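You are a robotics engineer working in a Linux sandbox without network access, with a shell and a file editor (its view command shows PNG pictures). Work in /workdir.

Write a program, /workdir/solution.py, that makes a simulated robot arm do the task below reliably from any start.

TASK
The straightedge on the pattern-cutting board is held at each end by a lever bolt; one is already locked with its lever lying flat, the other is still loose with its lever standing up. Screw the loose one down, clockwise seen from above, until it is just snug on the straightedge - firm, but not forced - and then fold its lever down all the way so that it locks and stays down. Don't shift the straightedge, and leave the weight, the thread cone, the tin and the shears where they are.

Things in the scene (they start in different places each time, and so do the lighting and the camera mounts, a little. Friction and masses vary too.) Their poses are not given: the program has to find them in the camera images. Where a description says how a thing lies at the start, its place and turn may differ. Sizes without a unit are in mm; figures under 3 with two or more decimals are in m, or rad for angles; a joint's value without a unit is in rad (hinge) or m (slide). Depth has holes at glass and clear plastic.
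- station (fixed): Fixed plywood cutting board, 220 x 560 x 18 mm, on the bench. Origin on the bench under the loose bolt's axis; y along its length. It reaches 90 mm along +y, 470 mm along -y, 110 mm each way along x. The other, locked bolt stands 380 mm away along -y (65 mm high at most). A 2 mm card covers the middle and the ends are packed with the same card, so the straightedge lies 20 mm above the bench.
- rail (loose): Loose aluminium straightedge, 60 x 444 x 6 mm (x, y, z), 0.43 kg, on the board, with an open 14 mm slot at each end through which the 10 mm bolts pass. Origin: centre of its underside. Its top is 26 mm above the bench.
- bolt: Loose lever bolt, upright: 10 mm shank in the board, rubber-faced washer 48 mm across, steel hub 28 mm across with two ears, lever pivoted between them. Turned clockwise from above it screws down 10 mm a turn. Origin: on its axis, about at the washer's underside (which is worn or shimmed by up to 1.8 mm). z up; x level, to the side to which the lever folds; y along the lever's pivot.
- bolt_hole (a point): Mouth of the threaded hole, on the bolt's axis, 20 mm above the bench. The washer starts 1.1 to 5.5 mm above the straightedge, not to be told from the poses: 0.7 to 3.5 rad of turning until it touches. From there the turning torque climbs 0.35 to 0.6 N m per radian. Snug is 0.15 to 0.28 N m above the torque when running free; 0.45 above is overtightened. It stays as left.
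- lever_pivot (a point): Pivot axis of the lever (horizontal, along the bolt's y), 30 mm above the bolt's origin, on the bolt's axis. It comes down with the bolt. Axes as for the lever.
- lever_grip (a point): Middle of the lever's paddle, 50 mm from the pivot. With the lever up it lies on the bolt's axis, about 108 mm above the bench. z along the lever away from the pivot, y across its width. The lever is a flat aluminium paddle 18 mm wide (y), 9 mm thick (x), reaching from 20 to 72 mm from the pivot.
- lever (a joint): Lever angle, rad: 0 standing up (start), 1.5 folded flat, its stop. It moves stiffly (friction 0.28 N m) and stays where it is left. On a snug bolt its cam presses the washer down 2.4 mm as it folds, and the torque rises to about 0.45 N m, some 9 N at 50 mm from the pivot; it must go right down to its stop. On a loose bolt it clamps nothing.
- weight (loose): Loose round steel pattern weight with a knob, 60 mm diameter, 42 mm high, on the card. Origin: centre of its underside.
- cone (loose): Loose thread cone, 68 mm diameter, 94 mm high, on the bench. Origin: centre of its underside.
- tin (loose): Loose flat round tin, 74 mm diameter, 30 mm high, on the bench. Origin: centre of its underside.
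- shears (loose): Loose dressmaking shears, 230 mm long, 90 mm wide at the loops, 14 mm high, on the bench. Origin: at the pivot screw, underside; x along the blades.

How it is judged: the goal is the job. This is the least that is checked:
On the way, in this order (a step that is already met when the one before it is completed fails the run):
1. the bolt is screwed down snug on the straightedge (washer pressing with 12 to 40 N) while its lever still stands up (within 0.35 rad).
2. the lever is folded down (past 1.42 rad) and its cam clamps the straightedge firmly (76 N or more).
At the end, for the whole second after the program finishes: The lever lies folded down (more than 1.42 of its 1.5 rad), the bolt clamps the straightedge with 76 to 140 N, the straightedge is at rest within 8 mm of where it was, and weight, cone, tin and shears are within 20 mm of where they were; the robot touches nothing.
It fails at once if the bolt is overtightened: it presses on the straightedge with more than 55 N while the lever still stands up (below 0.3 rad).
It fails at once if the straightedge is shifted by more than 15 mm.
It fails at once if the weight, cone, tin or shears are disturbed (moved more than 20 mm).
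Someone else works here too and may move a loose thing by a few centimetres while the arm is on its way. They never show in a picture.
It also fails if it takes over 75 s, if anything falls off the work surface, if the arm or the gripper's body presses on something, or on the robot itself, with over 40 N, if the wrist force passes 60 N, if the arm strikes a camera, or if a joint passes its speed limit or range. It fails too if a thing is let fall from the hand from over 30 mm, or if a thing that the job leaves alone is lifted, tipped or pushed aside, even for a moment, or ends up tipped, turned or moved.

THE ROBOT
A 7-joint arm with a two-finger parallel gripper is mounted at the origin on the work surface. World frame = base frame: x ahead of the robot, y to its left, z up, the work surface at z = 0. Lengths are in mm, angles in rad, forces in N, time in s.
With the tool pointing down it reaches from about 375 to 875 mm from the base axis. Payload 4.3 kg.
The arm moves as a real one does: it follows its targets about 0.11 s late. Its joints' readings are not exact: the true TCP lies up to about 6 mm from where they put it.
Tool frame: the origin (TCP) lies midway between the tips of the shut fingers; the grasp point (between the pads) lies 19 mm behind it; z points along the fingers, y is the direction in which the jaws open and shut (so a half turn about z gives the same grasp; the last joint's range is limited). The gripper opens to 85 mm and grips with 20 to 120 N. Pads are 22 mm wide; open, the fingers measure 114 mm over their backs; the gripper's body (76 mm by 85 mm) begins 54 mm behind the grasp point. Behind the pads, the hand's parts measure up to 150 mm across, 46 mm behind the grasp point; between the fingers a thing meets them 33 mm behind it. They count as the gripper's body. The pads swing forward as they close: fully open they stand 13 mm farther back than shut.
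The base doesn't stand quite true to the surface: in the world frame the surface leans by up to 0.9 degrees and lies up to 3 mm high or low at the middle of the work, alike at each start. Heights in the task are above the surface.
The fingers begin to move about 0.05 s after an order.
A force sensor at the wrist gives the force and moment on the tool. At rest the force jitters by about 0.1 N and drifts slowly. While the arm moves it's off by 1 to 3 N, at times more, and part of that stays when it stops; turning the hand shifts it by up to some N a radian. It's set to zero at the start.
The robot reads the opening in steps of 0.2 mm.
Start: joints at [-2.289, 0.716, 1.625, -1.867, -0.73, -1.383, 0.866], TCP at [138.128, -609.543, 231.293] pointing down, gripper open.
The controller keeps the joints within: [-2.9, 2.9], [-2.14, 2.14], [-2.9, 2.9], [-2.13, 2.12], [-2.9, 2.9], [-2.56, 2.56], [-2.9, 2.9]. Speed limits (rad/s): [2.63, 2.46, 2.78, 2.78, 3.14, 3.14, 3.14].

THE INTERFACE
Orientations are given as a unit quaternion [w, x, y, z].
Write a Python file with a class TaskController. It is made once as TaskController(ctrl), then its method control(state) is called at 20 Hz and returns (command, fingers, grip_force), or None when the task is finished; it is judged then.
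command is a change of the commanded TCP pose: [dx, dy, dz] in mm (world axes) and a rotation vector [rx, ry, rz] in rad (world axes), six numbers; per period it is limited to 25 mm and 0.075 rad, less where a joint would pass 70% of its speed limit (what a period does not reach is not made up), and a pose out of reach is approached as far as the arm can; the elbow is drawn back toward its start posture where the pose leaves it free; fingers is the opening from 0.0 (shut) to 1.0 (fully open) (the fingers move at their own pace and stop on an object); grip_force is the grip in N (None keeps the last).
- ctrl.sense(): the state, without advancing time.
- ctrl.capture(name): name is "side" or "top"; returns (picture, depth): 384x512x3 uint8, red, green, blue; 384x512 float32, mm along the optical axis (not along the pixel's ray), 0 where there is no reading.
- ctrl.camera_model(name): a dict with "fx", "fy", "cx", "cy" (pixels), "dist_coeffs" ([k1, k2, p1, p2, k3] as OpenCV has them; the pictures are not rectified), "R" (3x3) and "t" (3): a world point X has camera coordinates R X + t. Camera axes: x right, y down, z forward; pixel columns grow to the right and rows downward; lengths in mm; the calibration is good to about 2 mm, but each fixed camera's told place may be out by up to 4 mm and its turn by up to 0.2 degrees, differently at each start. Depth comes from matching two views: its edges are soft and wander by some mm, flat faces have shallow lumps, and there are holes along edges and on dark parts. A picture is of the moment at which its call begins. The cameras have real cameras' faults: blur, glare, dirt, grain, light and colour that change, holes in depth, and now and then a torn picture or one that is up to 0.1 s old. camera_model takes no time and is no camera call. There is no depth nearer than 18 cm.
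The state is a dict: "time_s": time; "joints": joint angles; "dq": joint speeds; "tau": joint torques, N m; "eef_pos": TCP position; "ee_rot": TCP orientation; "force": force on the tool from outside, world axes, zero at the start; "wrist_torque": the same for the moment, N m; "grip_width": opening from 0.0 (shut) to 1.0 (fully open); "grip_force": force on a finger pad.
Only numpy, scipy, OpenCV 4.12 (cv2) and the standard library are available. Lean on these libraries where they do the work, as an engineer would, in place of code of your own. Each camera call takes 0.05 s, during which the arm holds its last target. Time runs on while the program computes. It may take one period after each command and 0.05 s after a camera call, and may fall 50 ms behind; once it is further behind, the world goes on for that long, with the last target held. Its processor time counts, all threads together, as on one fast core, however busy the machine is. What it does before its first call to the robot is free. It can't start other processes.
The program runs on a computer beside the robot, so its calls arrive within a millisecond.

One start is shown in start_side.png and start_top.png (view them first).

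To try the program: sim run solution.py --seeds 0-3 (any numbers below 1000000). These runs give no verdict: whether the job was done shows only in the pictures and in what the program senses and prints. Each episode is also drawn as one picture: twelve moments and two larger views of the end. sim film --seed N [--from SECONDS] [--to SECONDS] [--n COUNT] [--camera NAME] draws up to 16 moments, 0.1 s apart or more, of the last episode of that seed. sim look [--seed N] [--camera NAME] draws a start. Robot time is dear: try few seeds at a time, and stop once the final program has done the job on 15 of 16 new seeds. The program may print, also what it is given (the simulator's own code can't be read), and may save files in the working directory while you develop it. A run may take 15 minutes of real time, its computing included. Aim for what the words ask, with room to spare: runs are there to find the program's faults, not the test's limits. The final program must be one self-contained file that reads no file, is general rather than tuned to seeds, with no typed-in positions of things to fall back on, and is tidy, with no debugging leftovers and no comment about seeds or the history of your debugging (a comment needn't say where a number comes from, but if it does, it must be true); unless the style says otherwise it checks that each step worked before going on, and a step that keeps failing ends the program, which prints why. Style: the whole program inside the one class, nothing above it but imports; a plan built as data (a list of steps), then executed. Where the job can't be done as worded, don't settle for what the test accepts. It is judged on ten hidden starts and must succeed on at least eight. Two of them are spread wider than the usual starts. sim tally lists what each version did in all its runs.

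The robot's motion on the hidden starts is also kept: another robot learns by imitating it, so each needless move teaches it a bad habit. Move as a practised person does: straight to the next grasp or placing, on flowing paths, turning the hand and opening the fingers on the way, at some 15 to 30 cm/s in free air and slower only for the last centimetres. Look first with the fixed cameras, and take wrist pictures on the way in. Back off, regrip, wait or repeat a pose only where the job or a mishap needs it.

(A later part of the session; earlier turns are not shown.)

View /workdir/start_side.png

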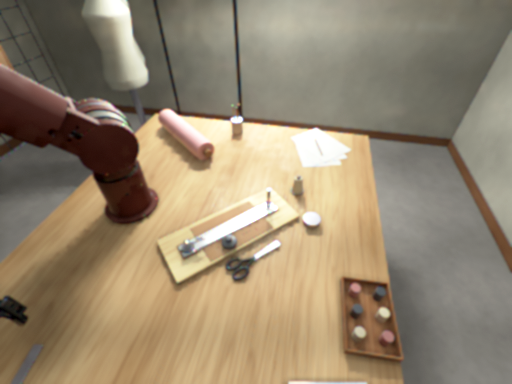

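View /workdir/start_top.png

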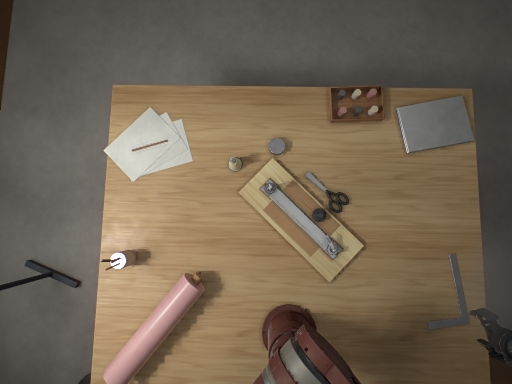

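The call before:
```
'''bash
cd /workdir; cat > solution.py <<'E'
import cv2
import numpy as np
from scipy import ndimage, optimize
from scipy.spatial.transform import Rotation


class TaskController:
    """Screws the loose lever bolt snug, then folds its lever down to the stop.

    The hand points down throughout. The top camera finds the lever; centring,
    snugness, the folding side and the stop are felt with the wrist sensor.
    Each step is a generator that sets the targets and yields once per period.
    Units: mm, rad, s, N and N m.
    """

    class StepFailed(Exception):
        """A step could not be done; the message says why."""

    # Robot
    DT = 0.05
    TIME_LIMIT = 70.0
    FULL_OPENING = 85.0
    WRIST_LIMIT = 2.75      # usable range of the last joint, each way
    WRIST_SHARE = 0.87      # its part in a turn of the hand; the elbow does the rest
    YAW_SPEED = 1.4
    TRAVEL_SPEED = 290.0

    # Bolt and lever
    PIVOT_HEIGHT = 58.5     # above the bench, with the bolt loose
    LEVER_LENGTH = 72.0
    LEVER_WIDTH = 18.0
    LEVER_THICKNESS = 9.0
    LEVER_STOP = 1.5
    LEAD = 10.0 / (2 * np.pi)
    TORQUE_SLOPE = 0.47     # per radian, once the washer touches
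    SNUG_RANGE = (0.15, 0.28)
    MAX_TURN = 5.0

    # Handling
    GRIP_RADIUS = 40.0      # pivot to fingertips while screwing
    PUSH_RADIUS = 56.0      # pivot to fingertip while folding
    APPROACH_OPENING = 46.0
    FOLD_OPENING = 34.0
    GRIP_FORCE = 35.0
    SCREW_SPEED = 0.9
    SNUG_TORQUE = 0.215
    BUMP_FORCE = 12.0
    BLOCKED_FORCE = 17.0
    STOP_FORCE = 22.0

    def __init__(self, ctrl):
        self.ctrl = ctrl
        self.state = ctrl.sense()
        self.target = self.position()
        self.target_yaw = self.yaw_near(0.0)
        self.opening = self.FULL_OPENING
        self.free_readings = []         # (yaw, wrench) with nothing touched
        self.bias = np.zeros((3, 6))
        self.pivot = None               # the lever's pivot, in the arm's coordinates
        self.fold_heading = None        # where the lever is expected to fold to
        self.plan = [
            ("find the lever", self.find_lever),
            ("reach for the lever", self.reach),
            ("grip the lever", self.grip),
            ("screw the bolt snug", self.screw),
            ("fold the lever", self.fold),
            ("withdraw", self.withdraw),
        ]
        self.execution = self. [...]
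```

```text
seed 0: ran (25.45 s)
  peaks (forces smoothed over 0.04 s; joint_speed as a share of its limit): {'wrist_N': 33.09, 'joint_speed': 0.41}
  printed:
     step 0 pivot [578.6 114.7  58.1] head 5.93 q7 0.87
     grip w 9.0 q7 0.03
     stroke False e 2.5 free 0.041
     stroke True e 1.9 free 0.039
    Turned 3.82 rad; the torque rose by 0.212 N m.
     step 3 pivot [573.7 117.9  51.4] head 2.07 q7 0.64
    The lever stopped at about 1.49 rad under 32 N.
    Done: the bolt is snug and its lever is locked.
     log 116820
seed 1: ran (19.0 s)
  peaks (forces smoothed over 0.04 s; joint_speed as a share of its limit): {'wrist_N': 37.76, 'joint_speed': 0.31}
  printed:
     step 0 pivot [675.9 221.1  59.9] head -0.57 q7 0.87
     grip w 8.5 q7 -2.88
     stroke True e -0.3 free 0.038
    Turned 2.09 rad; the torque rose by 0.207 N m.
     step 3 pivot [676.7 221.1  55.9] head -2.67 q7 -0.89
    The lever stopped at about 1.53 rad under 35 N.
    Done: the bolt is snug and its lever is locked.
     log 137925
seed 0 drawn, picture: /workdir/pics/film_13_0.png
seed 1 drawn, picture: /workdir/pics/film_13_1.png
2 run
 5.20 1  578.8  115.4   98.3 | -0.2 -0.7 -0.2 | 1.22 -0.00 q7 0.07|  -0.1  -0.2  -0.2 | -0.025 -0.006 -0.003 | 85.0 85.0 0 
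 5.30 2  579.6  114.8   99.0 | -1.0 -0.1 -0.9 | 1.22 0.00 q7 0.07|   0.3   0.0  -0.1 | -0.035 -0.021  0.003 | 85.0 85.0 0 
 5.40 2  580.0  113.9   99.0 | -1.4  0.8 -0.9 | 1.22 -0.00 q7 0.07|  -0.3   0.5  -0.4 |  0.002 -0.004 -0.001 | 83.5 85.0 0 
 5.50 2  579.6  113.7   98.6 | -1.0  0.9 -0.5 | 1.22 -0.00 q7 0.06|  -0.3  -0.0  -0.2 | -0.001  0.001 -0.003 | 80.5 82.1 0 
 5.60 2  578.7  114.2   98.3 | -0.1  0.5 -0.2 | 1.22 -0.00 q7 0.06|  -0.2   0.3  -0.1 |  0.008  0.005 -0.004 | 77.5 79.0 0 
 5.70 2  578.4  114.4   98.2 |  0.2  0.2 -0.1 | 1.22 -0.00 q7 0.06|  -0.1   0.2  -0.2 | -0.001 -0.002  0.011 | 74.5 76.0 0 
 5.80 2  578.3  114.4   98.2 |  0.4  0.2 -0.1 | 1.22 -0.00 q7 0.06|   0.0   0.2  -0.2 |  0.008  0.005  0.010 | 71.5 73.1 0 
 5.90 2  578.0  114.3   98.1 |  0.6  0.3  0.0 | 1.22 -0.00 q7 0.06|   0.0   0.1  -0.1 |  0.013 -0.008  0.000 | 68.5 70.1 0 
 6.00 2  577.9  114.3   98.0 |  0.7  0.4  0.0 | 1.22 -0.00 q7 0.06|   0.2   0.3  -0.0 |  0.013 -0.003  0.007 | 65.5 67.0 0 
 6.10 2  577.8  114.3   98.0 |  0.8  0.4  0.1 | 1.22 -0.00 q7 0.06|   0.0   0.4  -0.2 |  0.003 -0.000  0.006 | 62.5 64.2 0 
 6.20 2  577.6  114.3   97.9 |  1.0  0.4  0.2 | 1.22 -0.00 q7 0.06|   0.0   0.3  -0.2 | -0.000 -0.004 -0.006 | 59.5 61.1 0 
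 6.30 2  577.6  114.3   97.9 |  1.0  0.4  0.2 | 1.22 -0.00 q7 0.05|  -0.2   0.1  -0.4 |  0.002 -0.002  0.014 | 56.5 58.0 0 
 6.40 2  578.1  114.4   98.2 |  0.5  0.3 -0.1 | 1.22 -0.00 q7 0.05|  -0.0   0.3  -0.4 |  0.003 -0.007 -0.001 | 53.5 55.0 0 
 6.50 2  578.6  114.4   98.4 |  0.0  0.2 -0.3 | 1.22 -0.00 q7 0.05|  -0.2   0.3  -0.2 | -0.004  0.007  0.004 | 50.5 52.1 0 
 6.60 2  578.7  114.4   98.4 | -0.1  0.2 -0.3 | 1.22 -0.00 q7 0.05|  -0.1   0.2  -0.2 |  0.013  0.006 -0.000 | 47.5 49.0 0 
 6.70 2  578.6  114.4   98.4 |  0.0  0.2 -0.3 | 1.22 -0.00 q7 0.05|   0.0   0.3  -0.2 |  0.001  0.002 -0.001 | 44.5 46.0 0 
 6.80 2  578.6  114.4   98.4 | -0.0  0.2 -0.3 | 1.22 -0.00 q7 0.05|  -0.1   0.3  -0.1 |  0.014  0.020 -0.007 | 41.5 43.1 0 
 6.90 2  578.7  114.5   98.4 | -0.1  0.2 -0.4 | 1.22 -0.00 q7 0.05|  -0.2   0.3  -0.0 |  0.013 -0.003  0.004 | 38.5 40.1 0 
 7.00 2  578.7  114.4   98.5 | -0.1  0.2 -0.4 | 1.22 -0.00 q7 0.05|  -0.1   0.5  -0.2 | -0.002  0.011  0.001 | 35.5 37.0 0 
 7.10 2  578.7  114.4   98.5 | -0.1  0.2 -0.4 | 1.22 -0.00 q7 0.05|  -0.1   0.4  -0.2 |  0.007  0.005  0.004 | 32.5 34.2 0 
 7.20 2  578.7  114.5   98.5 | -0.1  0.2 -0.4 | 1.22 -0.00 q7 0.05|  -0.1   0.4  -0.2 |  0.000  0.004 -0.001 | 29.5 31.1 0 
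 7.30 2  578.7  114.5   98.5 | -0.1  0.2 -0.4 | 1.22 -0.00 q7 0.05|  -0.1   0.4  -0.2 |  0.003  0.002 -0.001 | 26.5 28.0 0 
 7.40 2  578.7  114.5   98.4 | -0.1  0.1 -0.4 | 1.22 -0.00 q7 0.05|  -1.5   0.8   1.1 |  0.103  0.296 -0.014 | 23.5 25.0 1 
 7.50 2  578.5  114.6   98.4 | -0.4  0.2 -0.3 | 1.22 -0.00 q7 0.05|  -1.2   0.5  -0.5 |  0.057  0.197  0.001 | 25.0 25.0 1 
 7.60 2  578.6  115.0   98.5 | -2.2  0.4 -0.4 | 1.22 0.00 q7 0.04|  -0.8   0.1  -0.6 | -0.046  0.150  0.000 | 25.0 25.0 0 
 7.70 2  578.5  116.3   98.9 | -3.8 -0.1 -0.9 | 1.22 0.00 q7 0.04|   0.0   0.6  -0.5 |  0.004 -0.002 -0.007 | 23.9 24.7 0 
 7.80 2  577.8  116.8   99.7 | -5.0  0.0 -1.6 | 1.22 0.01 q7 0.04|  -0.4   1.1  -0.9 |  0.077  0.137 -0.007 | 20.2 22.1 0 
 7.90 2  575.2  117.0   99.6 | -3.7  0.3 -1.5 | 1.22 0.00 q7 0.03|   0.1   0.9   0.3 | -0.003  0.005  0.011 | 16.4 18.4 0 
 8.00 2  572.6  116.1   99.4 | -1.2  1.2 -1.3 | 1.22 0.00 q7 0.03|  -0.6   0.1  -0.3 | -0.001  0.023 -0.001 | 12.6 14.7 0 
 8.10 2  572.0  115.4   99.7 | -0.6  2.0 -1.6 | 1.22 0.00 q7 0.03|   0.5   1.1  -3.7 |  0.103 -0.021 -0.061 | 9.7 11.2 10 
 8.20 2  571.8  115.7   99.3 | -0.5  1.7 -1.2 | 1.22 0.00 q7 0.03|   0.6  -0.9  14.0 | -0.246 -0.157 -0.138 | 9.5 9.6 9 
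 8.30 2  571.6  116.3   99.0 | -0.2  1.0 -0.6 | 1.22 0.00 q7 0.03|   2.2  -4.0  25.4 | -0.858 -0.521 -0.293 | 8.3 9.4 21 
 8.40 2  571.6  116.6   99.1 | -0.1  0.4 -0.2 | 1.22 -0.00 q7 0.03|   1.8  -6.3  20.9 | -1.382 -0.470 -0.423 | 7.1 9.0 34 
 8.50 2  571.7  116.7   99.1 | -0.0 -0.0  0.2 | 1.22 -0.00 q7 0.03|   1.8  -6.7  17.1 | -1.524 -0.423 -0.439 | 5.9 9.0 34 
 8.60 2  571.5  116.9   99.2 |  0.1 -0.5  0.4 | 1.22 -0.00 q7 0.03|   2.7  -7.8  13.5 | -1.735 -0.660 -0.448 | 4.7 9.0 34 
 8.70 3  571.3  117.1   99.2 |  0.6 -1.1  0.7 | 1.21 -0.01 q7 0.03|   4.5  -8.7  12.5 | -1.926 -1.092 -0.461 | 0.0 9.0 35 e -0.0 a -0.00 T -0.442
 8.80 3  571.0  117.2   99.1 |  1.1 -1.7  0.9 | 1.18 -0.03 q7 0.03|   6.7  -8.4  14.5 | -1.880 -1.574 -0.414 | 0.0 9.0 34 e 0.0 a 0.00 T -0.439
 8.90 3  570.6  117.2   99.4 |  1.8 -2.1  0.8 | 1.14 -0.05 q7 0.06|   9.2  -8.7  -5.7 | -1.856 -2.198 -0.302 | 0.0 8.8 34 e 0.0 a 0.02 T -0.348
 9.00 3  570.6  116.4   99.2 |  2.4 -1.8  0.8 | 1.08 -0.07 q7 0.09|  10.5  -4.2   8.3 | -0.784 -2.659  0.004 | 0.0 8.5 34 e 0.0 a 0.05 T -0.215
 9.10 3  570.9  115.5   99.1 |  2.4 -0.9  1.1 | 1.01 -0.08 q7 0.14|   6.3   1.9  13.3 |  0.546 -1.768  0.000 | 0.0 8.5 34 e 0.0 a 0.10 T 0.017
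 9.20 3  570.9  115.2   99.0 |  2.8 -0.5  1.2 | 0.92 -0.09 q7 0.20|   5.3   2.8   5.8 |  0.809 -1.356  0.022 | 0.0 8.5 34 e -0.0 a 0.16 T 0.039
 9.30 3  570.9  115.3   98.9 |  3.0 -0.5  1.3 | 0.83 -0.10 q7 0.28|   3.5   3.0   2.8 |  0.673 -0.972  0.022 | 0.0 8.5 34 e 0.1 a 0.24 T 0.037
 9.40 3  570.8  115.4   98.7 |  3.2 -0.4  1.4 | 0.74 -0.10 q7 0.36|   1.0   4.0   3.7 |  0.924 -0.599  0.034 | 0.0 8.5 34 e 0.4 a 0.33 T 0.037
 9.50 3  570.7  115.6   98.6 |  3.3 -0.3  1.4 | 0.65 -0.10 q7 0.44|   0.9   4.1   0.8 |  0.919 -0.453  0.045 | 0.0 8.5 34 e 0.8 a 0.42 T 0.034
 9.60 3  570.6  115.8   98.4 |  3.5 -0.3  1.5 | 0.56 -0.10 q7 0.52|   2.1   3.3   1.5 |  0.896 -0.376  0.048 | 0.0 8.5 34 e 1.1 a 0.51 T 0.047
 9.70 3  570.6  116.0   98.3 |  3.6 -0.2  1.5 | 0.47 -0.10 q7 0.60|   0.7   3.9   0.7 |  0.871 -0.282  0.039 | 0.0 8.5 34 e 1.3 a 0.60 T 0.046
 9.80 3  570.5  116.3   98.1 |  3.6 -0.2  1.6 | 0.38 -0.10 q7 0.68|  -0.0   3.8   1.3 |  0.857 -0.175  0.045 | 0.0 8.5 34 e 1.6 a 0.69 T 0.035
 9.90 3  570.4  116.5   97.9 |  3.6 -0.1  1.6 | 0.29 -0.10 q7 0.76|  -0.9   3.9   0.6 |  0.816 -0.163  0.042 | 0.0 8.5 34 e 1.8 a 0.78 T 0.041
10.00 3  570.3  116.8   97.7 |  3.7  0.0  1.7 | 0.20 -0.10 q7 0.84|   0.1   4.1  -0.4 |  0.749 -0.230  0.051 | 0.0 8.5 34 e 2.0 a 0.87 T 0.039
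10.10 3  570.2  117.1   97.6 |  3.8  0.1  1.7 | 0.11 -0.10 q7 0.92|   1.1   3.0  -0.1 |  0.684 -0.319  0.049 | 0.0 8.5 34 e 2.1 a 0.96 T 0.038
10.20 3  570.1  117.3   97.4 |  3.9  0.2  1.7 | 0.02 -0.10 q7 0.99|   0.2   3.2  -0.7 |  0.601 -0.340  0.049 | 0.0 8.5 34 e 2.2 a 1.05 T 0.036
10.30 3  570.1  117.7   97.2 |  3.9  0.3  1.7 | -0.07 -0.10 q7 1.07|   0.7   1.7   0.7 |  0.509 -0.343  0.035 | 0.0 8.5 34 e 2.3 a 1.14 T 0.045
10.40 3  570.1  117.9   97.1 |  3.9  0.2  1.7 | -0.16 -0.10 q7 1.15|   0.1   2.4   0.8 |  0.447 -0.358  0.043 | 0.0 8.5 34 e 2.3 a 1.23 T 0.040
10.50 3  570.1  118.2   96.9 |  4.0  0.3  1.8 | -0.25 -0.10 q7 1.23|   1.0   1.4   0.9 |  0.436 -0.409  0.043 | 0.0 8.5 34 e 2.4 a 1.32 T 0.044
10.60 3  570.1  118.5   96.7 |  4.1  0.3  1.8 | -0.34 -0.10 q7 1.31|   1.4   1.2  -0.1 |  0.397 -0.458  0.055 | 0.0 8.5 34 e 2.4 a 1.41 T 0.045
10.70 3  570.2  118.7   96.6 |  4.2  0.3  1.8 | -0.43 -0.10 q7 1.38|   1.9   1.0   0.7 |  0.376 -0.454  0.051 | 0.0 8.5 34 e 2.4 a 1.50 T 0.041
10.80 3  570.3  118.9   96.4 |  4.2  0.3  1.9 | -0.52 -0.10 q7 1.46|  -0.0   0.3   0.2 |  0.372 -0.429  0.054 | 0.0 8.5 34 e 2.4 a 1.59 T 0.050
10.90 3  570.5  119.2   96.2 |  4.2  0.3  1.9 | -0.61 -0.10 q7 1.54|   1.5   0.8  -0.4 |  0.354 -0.419  0.045 | 0.0 8.5 34 e 2.4 a 1.68 T 0.049
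11.00 3  570.6  119.3   96.0 |  4.3  0.3  1.9 | -0.70 -0.10 q7 1.62|   1.2   1.1  -0.4 |  0.330 -0.446  0.051 | 0.0 8.5 34 e 2.4 a 1.77 T 0.044
11.10 3  570.7  119.6   95.9 |  4.4  0.4  2.0 | -0.79 -0.10 q7 1.69|   0.9   0.5  -0.4 |  0.320 -0.432  0.034 | 0.0 8.5 34 e 2.5 a 1.86 T 0.039
11.20 3  570.9  119.7   95.7 |  4.4  0.4  2.0 | -0.88 -0.10 q7 1.77|  -0.2   2.0  -0.2 |  0.276 -0.379  0.045 | 0.0 8.5 34 e 2.5 a 1.95 T 0.042
11.30 3  571.1  119.9   95.5 |  4.4  0.4  2.0 | -0.97 -0.10 q7 1.84|   0.1   0.2   1.4 |  0.232 -0.366  0.033 | 0.0 8.5 34 e 2.5 a 2.04 T 0.048
11.40 3  571.3  120.1   95.3 |  4.5  0.4  2.1 | -1.06 -0.10 q7 1.92|   1.2   0.3  -0.1 |  0.169 -0.450  0.043 | 0.0 8.5 34 e 2.5 a 2.13 T 0.041
11.50 3  571.4  120.2   95.2 |  4.6  0.4  2.1 | -1.15 -0.10 q7 2.00|   1.3   0.4  -1.9 |  0.146 -0.502  0.040 | 0.0 8.5 34 e 2.5 a 2.22 T 0.040
11.60 3  571.7  120.3   95.0 |  4.6  0.4  2.1 | -1.24 -0.10 q7 2.07|   0.8   0.7   0.4 |  0.138 -0.469  0.050 | 0.0 8.5 34 e 2.5 a 2.31 T 0.036
11.70 3  571.9  120.4   94.8 |  4.6  0.4  2.2 | -1.33 -0.10 q7 2.15|   0.7  -0.0   1.7 |  0.128 -0.391  0.040 | 0.0 8.5 34 e 2.5 a 2.40 T 0.041
11.80 3  572.1  120.4   94.7 |  4.7  0.4  2.2 | -1.42 -0.10 q7 2.22|   0.8   0.5   0.9 |  0.082 -0.409  0.039 | 0.0 8.5 34 e 2.5 a 2.49 T 0.041
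11.90 3  572.4  120.5   94.5 |  4.7  0.3  2.2 | -1.51 -0.10 q7 2.30|   1.7   0.1   0.1 |  0.077 -0.410  0.025 | 0.0 8.5 34 e 2.5 a 2.58 T 0.037
12.00 3  572.6  120.5   94.3 |  4.8  0.4  2.3 | -1.60 -0.10 q7 2.38|   1.5  -0.0  -0.9 |  0.094 -0.402  0.035 | 0.0 8.5 34 e 2.5 a 2.67 T 0.033
12.10 3  572.8  120.5   94.2 |  4.9  0.4  2.3 | -1.69 -0.10 q7 2.45|   0.9   0.9  -0.4 |  0.120 -0.297  0.052 | 0.0 8.5 34 e 2.5 a 2.76 T 0.036
12.20 3  573.1  120.5   94.0 |  4.9  0.4  2.3 | -1.78 -0.10 q7 2.53|   0.7  -0.1   1.9 |  0.061 -0.219  0.033 | 0.0 8.5 34 e 2.5 a 2.85 T 0.026
12.30 3  573.3  120.5   93.8 |  4.9  0.3  2.4 | -1.85 -0.09 q7 2.60|   0.1   0.8   0.8 |  0.029 -0.156  0.027 | 0.0 8.5 34 e 2.5 a 2.94 T 0.037
12.40 3  573.6  120.3   93.7 |  4.8  0.5  2.4 | -1.91 -0.07 q7 2.67|  -0.6   1.2  -0.9 |  0.112 -0.101  0.029 | 0.0 8.5 34 e 2.5 a 3.02 T 0.032
12.50 3  573.7  120.4   93.6 |  4.8  0.5  2.5 | -1.95 -0.05 q7 2.72|   0.6   0.8  -0.1 | -0.083 -0.194  0.029 | 0.0 8.5 34 e 2.5 a 3.09 T 0.025
12.60 3  573.7  120.5   93.5 |  4.9  0.3  2.5 | -1.98 -0.04 q7 2.76|   1.3  -0.8   2.1 | -0.469 -0.306  0.030 | 0.0 8.5 34 e 2.5 a 3.14 T 0.022
12.70 3  574.4  120.4   93.8 |  3.0 -0.1  1.6 | -1.98 -0.01 q7 2.78|   0.6  -0.5  -0.0 |  0.039 -0.030  0.004 | 34.0 14.5 0 e 2.5 a 3.16 T 0.030
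12.80 3  576.2  120.4   94.4 | -2.3 -1.7 -1.3 | -1.98 -0.00 q7 2.78|   0.4   0.2   0.1 |  0.015 -0.019  0.008 | 34.0 29.1 0 e 2.5 a 3.16 T 0.030
12.90 3  577.9  120.9   95.0 | -5.1 -2.7 -2.6 | -1.98 0.00 q7 2.78|   1.3   0.1   0.2 |  0.026 -0.077  0.007 | 34.0 33.9 0 e 2.5 a 3.16 T 0.030
13.00 3  574.8  119.4   94.0 | -2.0 -1.3 -1.6 | -1.97 0.01 q7 2.79|   0.9  -0.9   0.2 | -0.004 -0.035  0.009 | 34.0 33.9 0 e 2.5 a 3.16 T 0.030
13.10 3  572.1  118.6   92.9 |  0.6 -0.5 -0.5 | -1.92 0.04 q7 2.78|   0.9   0.6  -0.2 |  0.035 -0.025  0.008 | 34.0 33.9 0 e 2.5 a 3.16 T 0.030
13.20 3  573.1  118.4   93.2 | -0.3 -0.3 -0.8 | -1.83 0.09 q7 2.74|   0.5  -0.2   0.5 |  0.013 -0.027  0.005 | 34.0 33.9 0 e 2.5 a 3.16 T 0.030
13.30 3  575.4  119.9   94.5 | -2.6 -1.8 -2.1 | -1.70 0.13 q7 2.66|   2.0  -0.1  -0.5 |  0.014 -0.025 -0.000 | 34.0 33.9 0 e 2.5 a 3.16 T 0.030
13.40 3  575.5  120.7   95.4 | -2.7 -2.6 -3.0 | -1.56 0.14 q7 2.56|   1.1   0.0  -0.1 |  0.032 -0.012 -0.006 | 34.0 33.9 0 e 2.5 a 3.16 T 0.030
13.50 3  575.1  120.9   95.4 | -2.4 -2.8 -3.0 | -1.42 0.14 q7 2.44|  -0.0   0.5  -0.3 |  0.039 -0.013  0.006 | 34.0 33.9 0 e 2.5 a 3.16 T 0.030
13.60 3  574.9  120.5   95.1 | -2.2 -2.4 -2.6 | -1.28 0.15 q7 2.33|   0.4   0.3  -1.0 |  0.028 -0.013  0.011 | 34.0 33.9 0 e 2.5 a 3.16 T 0.030
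13.70 3  574.9  120.2   94.9 | -2.1 -2.1 -2.4 | -1.14 0.15 q7 2.21|   0.3  -0.2  -0.2 |  0.042 -0.001  0.003 | 34.0 33.9 0 e 2.5 a 3.16 T 0.030
13.80 3  574.8  120.1   94.8 | -2.1 -2.0 -2.4 | -1.00 0.15 q7 2.09|  -0.4  -1.4   1.1 |  0.037 -0.004 -0.009 | 34.0 33.9 0 e 2.5 a 3.16 T 0.030
13.90 3  574.7  120.2   94.7 | -2.0 -2.1 -2.3 | -0.86 0.15 q7 1.97|  -0.7  -0.7   0.3 |  0.044  0.018  0.011 | 34.0 33.9 0 e 2.5 a 3.16 T 0.030
14.00 3  574.6  120.2   94.7 | -1.9 -2.1 -2.3 | -0.72 0.15 q7 1.85|  -0.4   0.7   1.3 |  0.055  0.004  0.011 | 34.0 33.9 0 e 2.5 a 3.16 T 0.030
14.10 3  574.6  120.2   94.6 | -1.8 -2.1 -2.2 | -0.58 0.15 q7 1.73|  -0.4   0.6   1.4 |  0.041  0.012  0.012 | 34.0 33.9 0 e 2.5 a 3.16 T 0.030
14.20 3  574.4  120.2   94.5 | -1.7 -2.1 -2.1 | -0.44 0.15 q7 1.61|  -0.2   0.4   0.2 |  0.042  0.015  0.001 | 34.0 33.9 0 e 2.5 a 3.16 T 0.030
14.30 3  574.4  120.2   94.4 | -1.6 -2.1 -2.0 | -0.30 0.15 q7 1.49|  -0.1   0.6   0.2 |  0.040  0.023  0.012 | 34.0 33.9 0 e 2.5 a 3.16 T 0.030
14.40 3  574.3  120.2   94.4 | -1.5 -2.1 -1.9 | -0.16 0.15 q7 1.37|   0.3  -1.1  -0.2 |  0.041  0.020  0.006 | 34.0 33.9 0 e 2.5 a 3.16 T 0.030
14.50 3  574.2  120.2   94.3 | -1.4 -2.1 -1.8 | -0.02 0.15 q7 1.25|   0.1   0.9   0.7 |  0.054  0.031  0.013 | 34.0 33.9 0 e 2.5 a 3.16 T 0.030
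14.60 3  574.1  120.2   94.2 | -1.3 -2.1 -1.7 | 0.12 0.15 q7 1.13|  -0.4   0.5  -0.0 |  0.037  0.019  0.005 | 34.0 33.9 0 e 2.5 a 3.16 T 0.030
14.70 3  574.0  120.2   94.1 | -1.2 -2.1 -1.7 | 0.26 0.15 q7 1.00|  -0.3   0.4  -0.8 |  0.038  0.033  0.008 | 34.0 33.9 0 e 2.5 a 3.16 T 0.030
14.80 3  573.9  120.2   94.0 | -1.1 -2.1 -1.6 | 0.40 0.15 q7 0.88|  -0.5   0.2   0.7 |  0.034  0.026 -0.003 | 34.0 33.9 0 e 2.5 a 3.16 T 0.030
14.90 3  573.8  120.2   93.9 | -1.1 -2.1 -1.5 | 0.54 0.15 q7 0.75|  -1.1  -0.3  -0.7 |  0.028  0.022  0.004 | 34.0 33.9 0 e 2.5 a 3.16 T 0.030
15.00 3  573.7  120.2   93.8 | -1.0 -2.1 -1.4 | 0.68 0.15 q7 0.63|  -0.8  -0.3  -0.5 |  0.027  0.025  0.006 | 34.0 33.9 0 e 2.5 a 3.16 T 0.030
15.10 3  573.7  120.3   93.8 | -0.9 -2.1 -1.4 | 0.82 0.15 q7 0.50|  -0.8   1.3   0.8 |  0.030  0.024  0.010 | 34.0 33.9 0 e 2.5 a 3.16 T 0.030
15.20 3  573.6  120.3   93.7 | -0.8 -2.2 -1.3 | 0.96 0.14 q7 0.37|   0.1  -0.1  -0.2 |  0.013  0.009 -0.004 | 34.0 33.9 0 e 2.5 a 3.16 T 0.030
15.30 3  573.5  120.3   93.6 | -0.8 -2.2 -1.2 | 1.08 0.12 q7 0.25|  -0.7   0.2  -0.5 | -0.001  0.009  0.001 | 34.0 33.9 0 e 2.5 a 3.16 T 0.030
15.40 3  573.4  120.6   93.5 | -0.7 -2.5 -1.1 | 1.15 0.08 q7 0.15|  -0.0  -0.0   0.5 |  0.006  0.006  0.005 | 34.0 33.9 0 e 2.5 a 3.16 T 0.030
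15.50 3  573.3  120.8   93.3 | -0.5 -2.7 -0.9 | 1.17 0.03 q7 0.08|  -0.0  -0.0   0.4 |  0.003  0.019  0.002 | 34.0 33.9 0 e 2.5 a 3.16 T 0.030
15.60 3  573.2  120.3   93.2 | -0.4 -2.2 -0.7 | 1.17 0.01 q7 0.06|   0.4  -0.1  -0.1 | -0.000  0.010  0.017 | 34.0 33.9 0 e 2.5 a 3.16 T 0.030
15.70 3  573.2  119.0   93.2 | -0.4 -0.9 -0.8 | 1.17 0.00 q7 0.06|   0.2   0.3  -0.0 |  0.006 -0.011  0.004 | 34.0 33.9 0 e 2.5 a 3.16 T 0.030
15.80 3  573.2  118.5   93.3 | -0.4 -0.4 -0.9 | 1.17 0.00 q7 0.05|   0.2   0.5  -0.2 | -0.001 -0.013  0.003 | 34.0 33.9 0 e 2.5 a 3.16 T 0.030
15.90 3  573.1  118.4   93.2 | -0.4 -0.3 -0.8 | 1.17 0.00 q7 0.05|  -0.1   0.1  -0.0 |  0.006  0.007 -0.008 | 32.5 33.9 0 e 2.5 a 3.16 T 0.030
16.00 3  573.0  118.2   93.0 | -0.2 -0.1 -0.6 | 1.17 0.00 q7 0.05|  -0.2   0.1   0.1 |  0.002  0.005 -0.006 | 29.5 31.1 0 e 2.5 a 3.16 T 0.030
16.10 3  572.9  118.0   92.7 | -0.1  0.1 -0.3 | 1.17 0.00 q7 0.05|  -0.1   0.1   0.1 |  0.003 -0.000 -0.013 | 26.5 28.0 0 e 2.5 a 3.16 T 0.030
16.20 3  572.9  117.9   92.7 | -0.1  0.2 -0.3 | 1.17 0.00 q7 0.05|  -0.2   0.0  -0.1 |  0.005  0.008 -0.010 | 23.5 25.0 0 e 2.5 a 3.16 T 0.030
16.30 3  572.9  117.9   92.8 | -0.1  0.2 -0.3 | 1.17 0.00 q7 0.05|  -0.2  -0.0  -0.0 | -0.005  0.004 -0.003 | 20.5 22.1 0 e 2.5 a 3.16 T 0.030
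16.40 3  572.9  117.9   92.8 | -0.1  0.2 -0.4 | 1.17 0.00 q7 0.05|  -0.4   0.0   0.1 |  0.011 -0.004  0.005 | 17.5 19.1 0 e 2.5 a 3.16 T 0.030
16.50 3  572.9  117.9   92.8 | -0.1  0.2 -0.4 | 1.17 -0.00 q7 0.05|  -0.3   0.1   0.0 | -0.002  0.014 -0.009 | 14.5 16.0 0 e 2.5 a 3.16 T 0.030
16.60 3  572.9  117.9   92.8 | -0.1  0.2 -0.3 | 1.17 0.00 q7 0.05|  -0.3   0.0   0.1 |  0.010 -0.004 -0.008 | 11.5 13.1 0 e 2.5 a 3.16 T 0.030
16.70 3  572.9  117.9   92.8 | -0.1  0.2 -0.4 | 1.17 0.00 q7 0.05|  -0.3   0.1   0.0 |  0.005  0.008 -0.014 | 11.6 10.1 0 e 2.5 a 3.16 T 0.030
16.80 3  572.8  117.9   92.8 | -0.5  0.4 -0.3 | 1.17 -0.00 q7 0.05|  -0.2   0.1   0.0 |  0.005 -0.003 -0.010 | 11.6 11.6 0 e 2.5 a 3.16 T 0.030
16.90 3  572.6  117.9   92.7 | -0.7  0.6 -0.2 | 1.17 -0.00 q7 0.05|   0.1   0.1   0.1 |  0.007  0.003 -0.006 | 11.6 11.6 0 e 2.5 a 3.16 T 0.030
17.00 3  572.3  117.4   92.6 | -0.5  1.1 -0.2 | 1.17 -0.00 q7 0.05|  -0.3  -0.2   0.1 |  0.002  0.006 -0.006 | 10.8 11.4 0 e 2.5 a 3.16 T 0.030
17.10 3  572.8  116.8   92.6 | -1.0  1.7 -0.2 | 1.17 -0.00 q7 0.05|   0.0   0.1   0.4 | -0.006 -0.002  0.000 | 9.7 10.3 0 e 2.5 a 3.16 T 0.030
17.20 3  572.6  116.2   92.7 | -0.8  2.3 -0.3 | 1.17 0.00 q7 0.05|  -0.9   0.7  -0.2 |  0.186  0.151  0.012 | 9.5 9.6 1 e 2.5 a 3.16 T 0.030
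17.30 3  572.3  116.6   92.8 | -0.5  2.0 -0.4 | 1.17 0.00 q7 0.05|  -0.4  -1.2  -2.6 | -0.242 -0.047  0.018 | 8.3 9.0 3 e 2.5 a 3.16 T 0.030
17.40 3  572.1  116.9   92.8 | -0.4  1.5 -0.5 | 1.17 0.00 q7 0.05|   1.1  -5.1   2.4 | -1.217 -0.394  0.002 | 7.1 8.5 34 e 2.5 a 3.16 T 0.030
17.50 3  572.1  116.9   92.8 | -0.3  1.2 -0.4 | 1.17 -0.00 q7 0.05|   1.5  -5.2   3.3 | -1.192 -0.477 -0.020 | 5.9 8.5 34 e 2.5 a 3.16 T 0.030
17.60 3  572.2  117.0   92.8 | -0.3  0.9 -0.4 | 1.17 -0.00 q7 0.05|   0.8  -6.0  -0.3 | -1.423 -0.291 -0.034 | 4.7 8.5 34 e 2.5 a 3.16 T 0.030
17.70 3  572.0  117.1   92.8 | -0.1  0.5 -0.4 | 1.16 -0.01 q7 0.05|   2.0  -6.7   1.1 | -1.600 -0.642 -0.042 | 0.0 8.5 34 e 0.0 a 3.16 T -0.045
17.80 3  572.1  116.9   92.8 | -0.0  0.4 -0.3 | 1.13 -0.03 q7 0.06|   1.7  -5.0   5.8 | -1.174 -0.505  0.007 | 0.0 8.5 35 e 0.0 a 3.16 T 0.010
17.90 3  572.0  116.7   92.7 |  0.2  0.4 -0.1 | 1.09 -0.04 q7 0.08|   2.8  -2.9  11.7 | -0.839 -0.767  0.006 | 0.0 8.5 36 e -0.0 a 3.18 T 0.012
18.00 3  571.6  116.6   92.6 |  0.7  0.4  0.1 | 1.03 -0.06 q7 0.12|   4.3  -1.8  13.5 | -0.588 -1.336  0.001 | 0.0 8.5 36 e 0.0 a 3.21 T 0.021
18.10 3  571.1  116.5   92.4 |  1.5  0.3  0.5 | 0.96 -0.08 q7 0.17|   8.1  -1.6  17.3 | -0.347 -2.316 -0.016 | 0.0 8.5 37 e 0.0 a 3.26 T 0.023
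18.20 3  570.7  116.4   92.3 |  2.3  0.3  0.8 | 0.87 -0.09 q7 0.23|   9.8  -1.6  11.6 | -0.128 -2.608  0.067 | 0.0 8.5 36 e 0.2 a 3.32 T 0.038
18.30 3  570.7  116.3   92.3 |  2.8  0.4  0.8 | 0.78 -0.10 q7 0.30|   9.6  -0.2   1.7 | -0.005 -2.164  0.094 | 0.0 8.5 35 e 0.4 a 3.39 T 0.095
18.40 3  570.8  116.2   92.1 |  3.1  0.6  0.9 | 0.71 -0.09 q7 0.38|   7.1   3.3   0.4 |  0.713 -1.743  0.136 | 0.0 8.5 34 e 0.6 a 3.48 T 0.124
18.50 3  570.9  116.2   92.0 |  3.2  0.8  0.9 | 0.66 -0.07 q7 0.44|   4.6   3.8  -1.7 |  0.966 -1.252  0.165 | 0.0 8.5 34 e 1.0 a 3.56 T 0.157
18.60 3  571.0  116.5   91.9 |  3.3  0.7  0.9 | 0.62 -0.05 q7 0.49|   3.1   3.3  -0.1 |  0.639 -1.017  0.198 | 0.0 8.5 34 e 1.3 a 3.62 T 0.176
18.70 3  571.1  116.7   91.8 |  3.4  0.7  1.0 | 0.59 -0.04 q7 0.52|   3.0   1.3   3.7 |  0.347 -0.792  0.217 | 0.0 8.5 35 e 1.5 a 3.67 T 0.209
18.80 3  571.3  116.8   91.8 |  3.3  0.7  1.0 | 0.58 -0.03 q7 0.55|   0.0   2.1  -1.9 |  0.389 -0.180  0.231 | 0.0 8.5 34 e 1.6 a 3.71 T 0.233
18.90 3  571.7  116.8   91.9 |  2.8  0.8  0.8 | 0.56 -0.02 q7 0.56|  -3.6   1.6 -12.5 |  0.377  0.704  0.238 | 0.0 8.5 34 e 1.7 a 3.73 T 0.213
19.00 3  572.2  116.9   91.9 |  2.0  0.8  0.6 | 0.54 -0.03 q7 0.58|  -7.7  -0.6  -7.9 | -0.027  1.544  0.220 | 0.0 8.5 34 e 1.8 a 3.75 T 0.201
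19.10 3  572.3  117.0   91.7 |  1.5  0.7  0.6 | 0.51 -0.03 q7 0.60|  -8.5  -0.8   2.6 | -0.188  1.755  0.240 | 0.0 8.5 36 e 1.8 a 3.77 T 0.214
19.20 3  572.1  117.0   91.7 |  1.3  0.7  0.6 | 0.50 -0.02 q7 0.62|  -7.7   0.2  -2.2 | -0.005  1.527  0.267 | 0.0 8.5 35 e 1.8 a 3.80 T 0.262
19.30 3  572.0  116.9   91.9 |  1.0  0.8  0.3 | 0.50 -0.00 q7 0.63|  -6.3   1.4 -19.1 |  0.253  1.244  0.285 | 0.0 8.5 34 e 1.9 a 3.81 T 0.259
19.40 3  572.1  117.0   91.9 |  0.7  0.9 -0.1 | 0.50 -0.00 q7 0.63|  -6.6   0.1 -20.4 | -0.016  1.336  0.281 | 0.0 8.5 34 e 1.9 a 3.82 T 0.254
19.50 4  572.1  117.1   91.7 |  0.5  0.8 -0.1 | 0.50 -0.00 q7 0.64|  -7.8  -1.5  -5.2 | -0.449  1.632  0.256 | 16.0 8.5 36 
19.60 4  572.5  117.8   91.8 |  0.3  0.4  0.3 | 0.50 0.00 q7 0.64|  -0.3   0.2  -0.1 |  0.027  0.020 -0.008 | 16.0 16.0 0 
19.70 4  572.7  118.0   92.2 |  0.4  0.7  0.7 | 0.50 -0.00 q7 0.64|  -0.5  -0.1   0.0 |  0.030  0.019 -0.008 | 16.0 16.0 0 
19.80 4  572.9  118.1   92.5 |  0.4  0.7  0.5 | 0.50 -0.00 q7 0.64|  -0.7   0.1   0.1 |  0.027  0.025 -0.003 | 16.0 16.0 0 
19.90 4  573.1  118.8   93.0 | -1.0  2.1  0.3 | 0.50 0.00 q7 0.64|  -1.0  -0.4   0.1 |  0.018  0.014  0.002 | 17.6 16.9 0 
20.00 4  572.7  120.4   93.5 | -1.8  2.7  0.4 | 0.50 0.00 q7 0.64|  -0.4  -0.1  -0.1 |  0.027  0.029  0.001 | 19.1 18.4 0 
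20.10 4  572.0  122.7   94.5 | -2.4  2.7  0.3 | 0.50 0.00 q7 0.65|  -0.3  -0.6  -0.1 |  0.027  0.034  0.004 | 20.7 19.9 0 
20.20 4  571.3  124.6   95.8 | -2.9  3.0 -0.2 | 0.50 0.00 q7 0.65|   0.7  -4.6  -2.9 | -0.743 -0.259  0.035 | 22.3 21.5 2 
20.30 4  570.9  126.3   97.2 | -3.7  3.7 -0.8 | 0.50 0.00 q7 0.65|   1.5  -6.2  -4.3 | -1.089 -0.369  0.029 | 23.8 23.0 3 
20.40 4  569.9  128.2   98.1 | -4.0  4.1 -1.1 | 0.50 0.00 q7 0.66|   2.2  -6.5  -3.9 | -1.119 -0.491  0.038 | 25.4 24.5 3 
20.50 4  568.5  130.9   98.8 | -4.0  3.9 -1.1 | 0.50 0.00 q7 0.66|   2.1  -6.9  -4.2 | -1.171 -0.536  0.026 | 27.0 26.1 3 
20.60 4  567.0  133.7   99.5 | -4.3  4.3 -1.2 | 0.50 0.00 q7 0.66|   2.8  -7.1  -3.9 | -1.240 -0.498  0.003 | 29.0 27.8 3 
20.70 4  565.5  137.6  100.4 | -5.2  5.0 -1.4 | 0.50 0.00 q7 0.67|   2.5  -7.5  -4.0 | -1.338 -0.452 -0.006 | 31.8 30.2 3 
20.80 4  563.1  142.6  101.1 | -6.1  5.8 -1.9 | 0.50 0.00 q7 0.67|   2.2  -7.9  -2.6 | -1.327 -0.541  0.006 | 34.0 33.5 3 
20.90 4  560.1  148.3  101.5 | -6.6  6.5 -2.8 | 0.50 0.00 q7 0.68|   2.9  -7.6  -2.6 | -1.353 -0.641  0.013 | 34.0 33.9 3 
21.00 4  556.7  154.7  101.3 | -6.9  6.8 -4.2 | 0.50 0.00 q7 0.69|   2.3  -7.9  -0.6 | -1.381 -0.638  0.002 | 34.0 33.9 3 
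21.10 4  553.3  161.4   99.7 | -6.2  5.1 -7.2 | 0.50 0.00 q7 0.70|   3.1  -7.3   0.7 | -1.388 -0.559  0.005 | 34.0 33.9 3 
21.20 4  550.2  167.0   95.8 | -5.5  3.9 -8.7 | 0.50 0.00 q7 0.70|   3.0  -7.5   2.5 | -1.357 -0.633  0.010 | 34.0 33.9 3 
21.30 4  546.9  171.5   90.3 | -4.2  3.0 -8.9 | 0.50 0.00 q7 0.71|   4.2  -5.0   2.4 | -1.140 -0.987  0.038 | 34.0 33.9 3 
21.40 4  544.9  175.0   85.2 | -3.4  1.8 -8.3 | 0.50 0.01 q7 0.72|   3.9  -5.1   3.3 | -1.140 -0.868  0.023 | 34.0 33.9 3 
21.50 4  544.0  177.0   81.3 | -3.3  1.1 -7.6 | 0.50 0.00 q7 0.72|   1.7  -5.0   4.5 | -1.040 -0.484 -0.000 | 34.0 33.9 3 
21.60 4  543.1  178.6   78.0 | -2.8  0.3 -6.7 | 0.50 0.00 q7 0.72|   2.2  -6.0   4.6 | -1.268 -0.531  0.003 | 34.0 33.9 3 
21.70 4  542.7  179.6   75.6 | -2.5 -0.3 -5.8 | 0.50 0.00 q7 0.73|   1.2  -6.3   4.9 | -1.248 -0.406 -0.009 | 34.0 33.9 3 
21.80 4  542.5  180.0   73.9 | -2.3 -0.8 -5.3 | 0.50 0.00 q7 0.73|   0.4  -4.3   6.0 | -0.929 -0.180 -0.024 | 34.0 33.9 3 
21.90 4  542.5  180.3   72.8 | -2.3 -1.1 -5.4 | 0.50 0.00 q7 0.73|  -1.2  -3.3   7.0 | -0.707  0.098 -0.029 | 34.0 33.9 4 
22.00 4  542.5  180.5   71.7 | -2.4 -1.3 -5.5 | 0.50 0.00 q7 0.73|  -2.9  -1.4   7.9 | -0.387  0.404 -0.057 | 34.0 33.9 4 
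22.10 4  542.5  180.7   70.6 | -2.4 -1.5 -5.5 | 0.50 0.00 q7 0.73|  -4.0  -0.2   8.7 | -0.077  0.641 -0.059 | 34.0 33.9 4 
22.20 4  542.4  181.0   69.3 | -2.2 -1.7 -5.5 | 0.50 0.00 q7 0.73|  -5.0   1.4   8.4 |  0.153  0.816 -0.060 | 34.0 33.9 4 
22.30 4  542.4  181.2   68.1 | -2.2 -1.9 -5.5 | 0.50 0.00 q7 0.73|  -4.8   2.0   8.5 |  0.226  0.808 -0.066 | 34.0 33.9 4 
22.40 4  542.4  181.2   66.9 | -2.2 -2.0 -5.5 | 0.50 0.00 q7 0.73|  -4.7   2.0   8.6 |  0.248  0.751 -0.050 | 34.0 33.9 4 
22.50 4  542.5  181.3   65.8 | -2.3 -2.1 -5.5 | 0.50 0.00 q7 0.73|  -5.2   2.7   8.9 |  0.414  0.828 -0.047 | 34.0 33.9 4 
22.60 4  542.5  181.4   64.6 | -2.3 -2.2 -5.5 | 0.50 0.00 q7 0.73|  -5.0   2.8   8.8 |  0.385  0.748 -0.050 | 34.0 33.9 4 
22.70 4  542.5  181.4   63.4 | -2.4 -2.2 -5.6 | 0.50 0.00 q7 0.74|  -4.8   3.1   8.8 |  0.474  0.789 -0.045 | 34.0 33.9 4 
22.80 4  542.6  181.5   62.2 | -2.4 -2.3 -5.6 | 0.50 0.00 q7 0.74|  -5.2   3.8   8.6 |  0.623  0.860 -0.043 | 34.0 33.9 4 
22.90 4  542.6  181.9   61.1 | -2.4 -2.6 -5.4 | 0.50 0.00 q7 0.74|  -8.0   6.4  23.1 |  0.808  1.281 -0.068 | 34.0 33.9 11 
23.00 4  542.7  182.1   60.5 | -2.5 -2.9 -4.5 | 0.50 0.00 q7 0.74|  -9.3   6.3  31.6 |  0.719  1.419 -0.102 | 34.0 33.9 16 
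23.10 4  542.7  182.2   60.4 | -2.5 -3.0 -4.0 | 0.50 0.00 q7 0.74|  -8.9   5.6  31.9 |  0.567  1.364 -0.109 | 34.0 33.9 16 
23.20 5  542.7  182.2   60.4 | -2.5 -3.0 -2.7 | 0.50 0.00 q7 0.74|  -8.8   5.5  31.9 |  0.555  1.358 -0.111 | 34.0 33.9 16 
23.30 5  542.6  182.3   60.6 | -2.5 -3.0  4.9 | 0.50 0.00 q7 0.74|  -7.3   2.5  25.9 |  0.112  1.141 -0.104 | 34.0 33.9 13 
23.40 5  540.3  182.2   64.6 | -0.1 -3.0 17.0 | 0.50 -0.00 q7 0.72|  -0.3  -0.2  -0.5 |  0.014 -0.010  0.001 | 34.0 33.9 0 
23.50 5  535.6  181.6   77.1 |  4.5 -2.3 24.2 | 0.50 -0.00 q7 0.70|  -1.5   1.3  -1.7 |  0.003  0.046  0.008 | 34.0 33.9 0 
23.60 5  535.4  182.3   97.1 |  4.7 -3.1 20.2 | 0.50 -0.01 q7 0.67|   0.3  -0.1   0.3 |  0.020  0.036  0.001 | 34.0 33.9 0 
23.70 5  538.4  183.3  116.4 |  1.8 -4.1  8.7 | 0.50 -0.00 q7 0.65|  -2.4   0.2   1.0 |  0.031  0.026 -0.011 | 34.0 33.9 0 
23.80 5  540.9  182.5  127.2 | -0.7 -3.3 -0.8 | 0.50 -0.00 q7 0.63|   0.3   0.6   0.8 |  0.044  0.022 -0.005 | 34.0 33.9 0 
23.90 5  541.2  180.5  128.4 | -1.1 -1.3 -2.0 | 0.50 -0.00 q7 0.63|  -0.5  -0.1   0.1 |  0.022  0.035 -0.002 | 34.0 33.9 0
```

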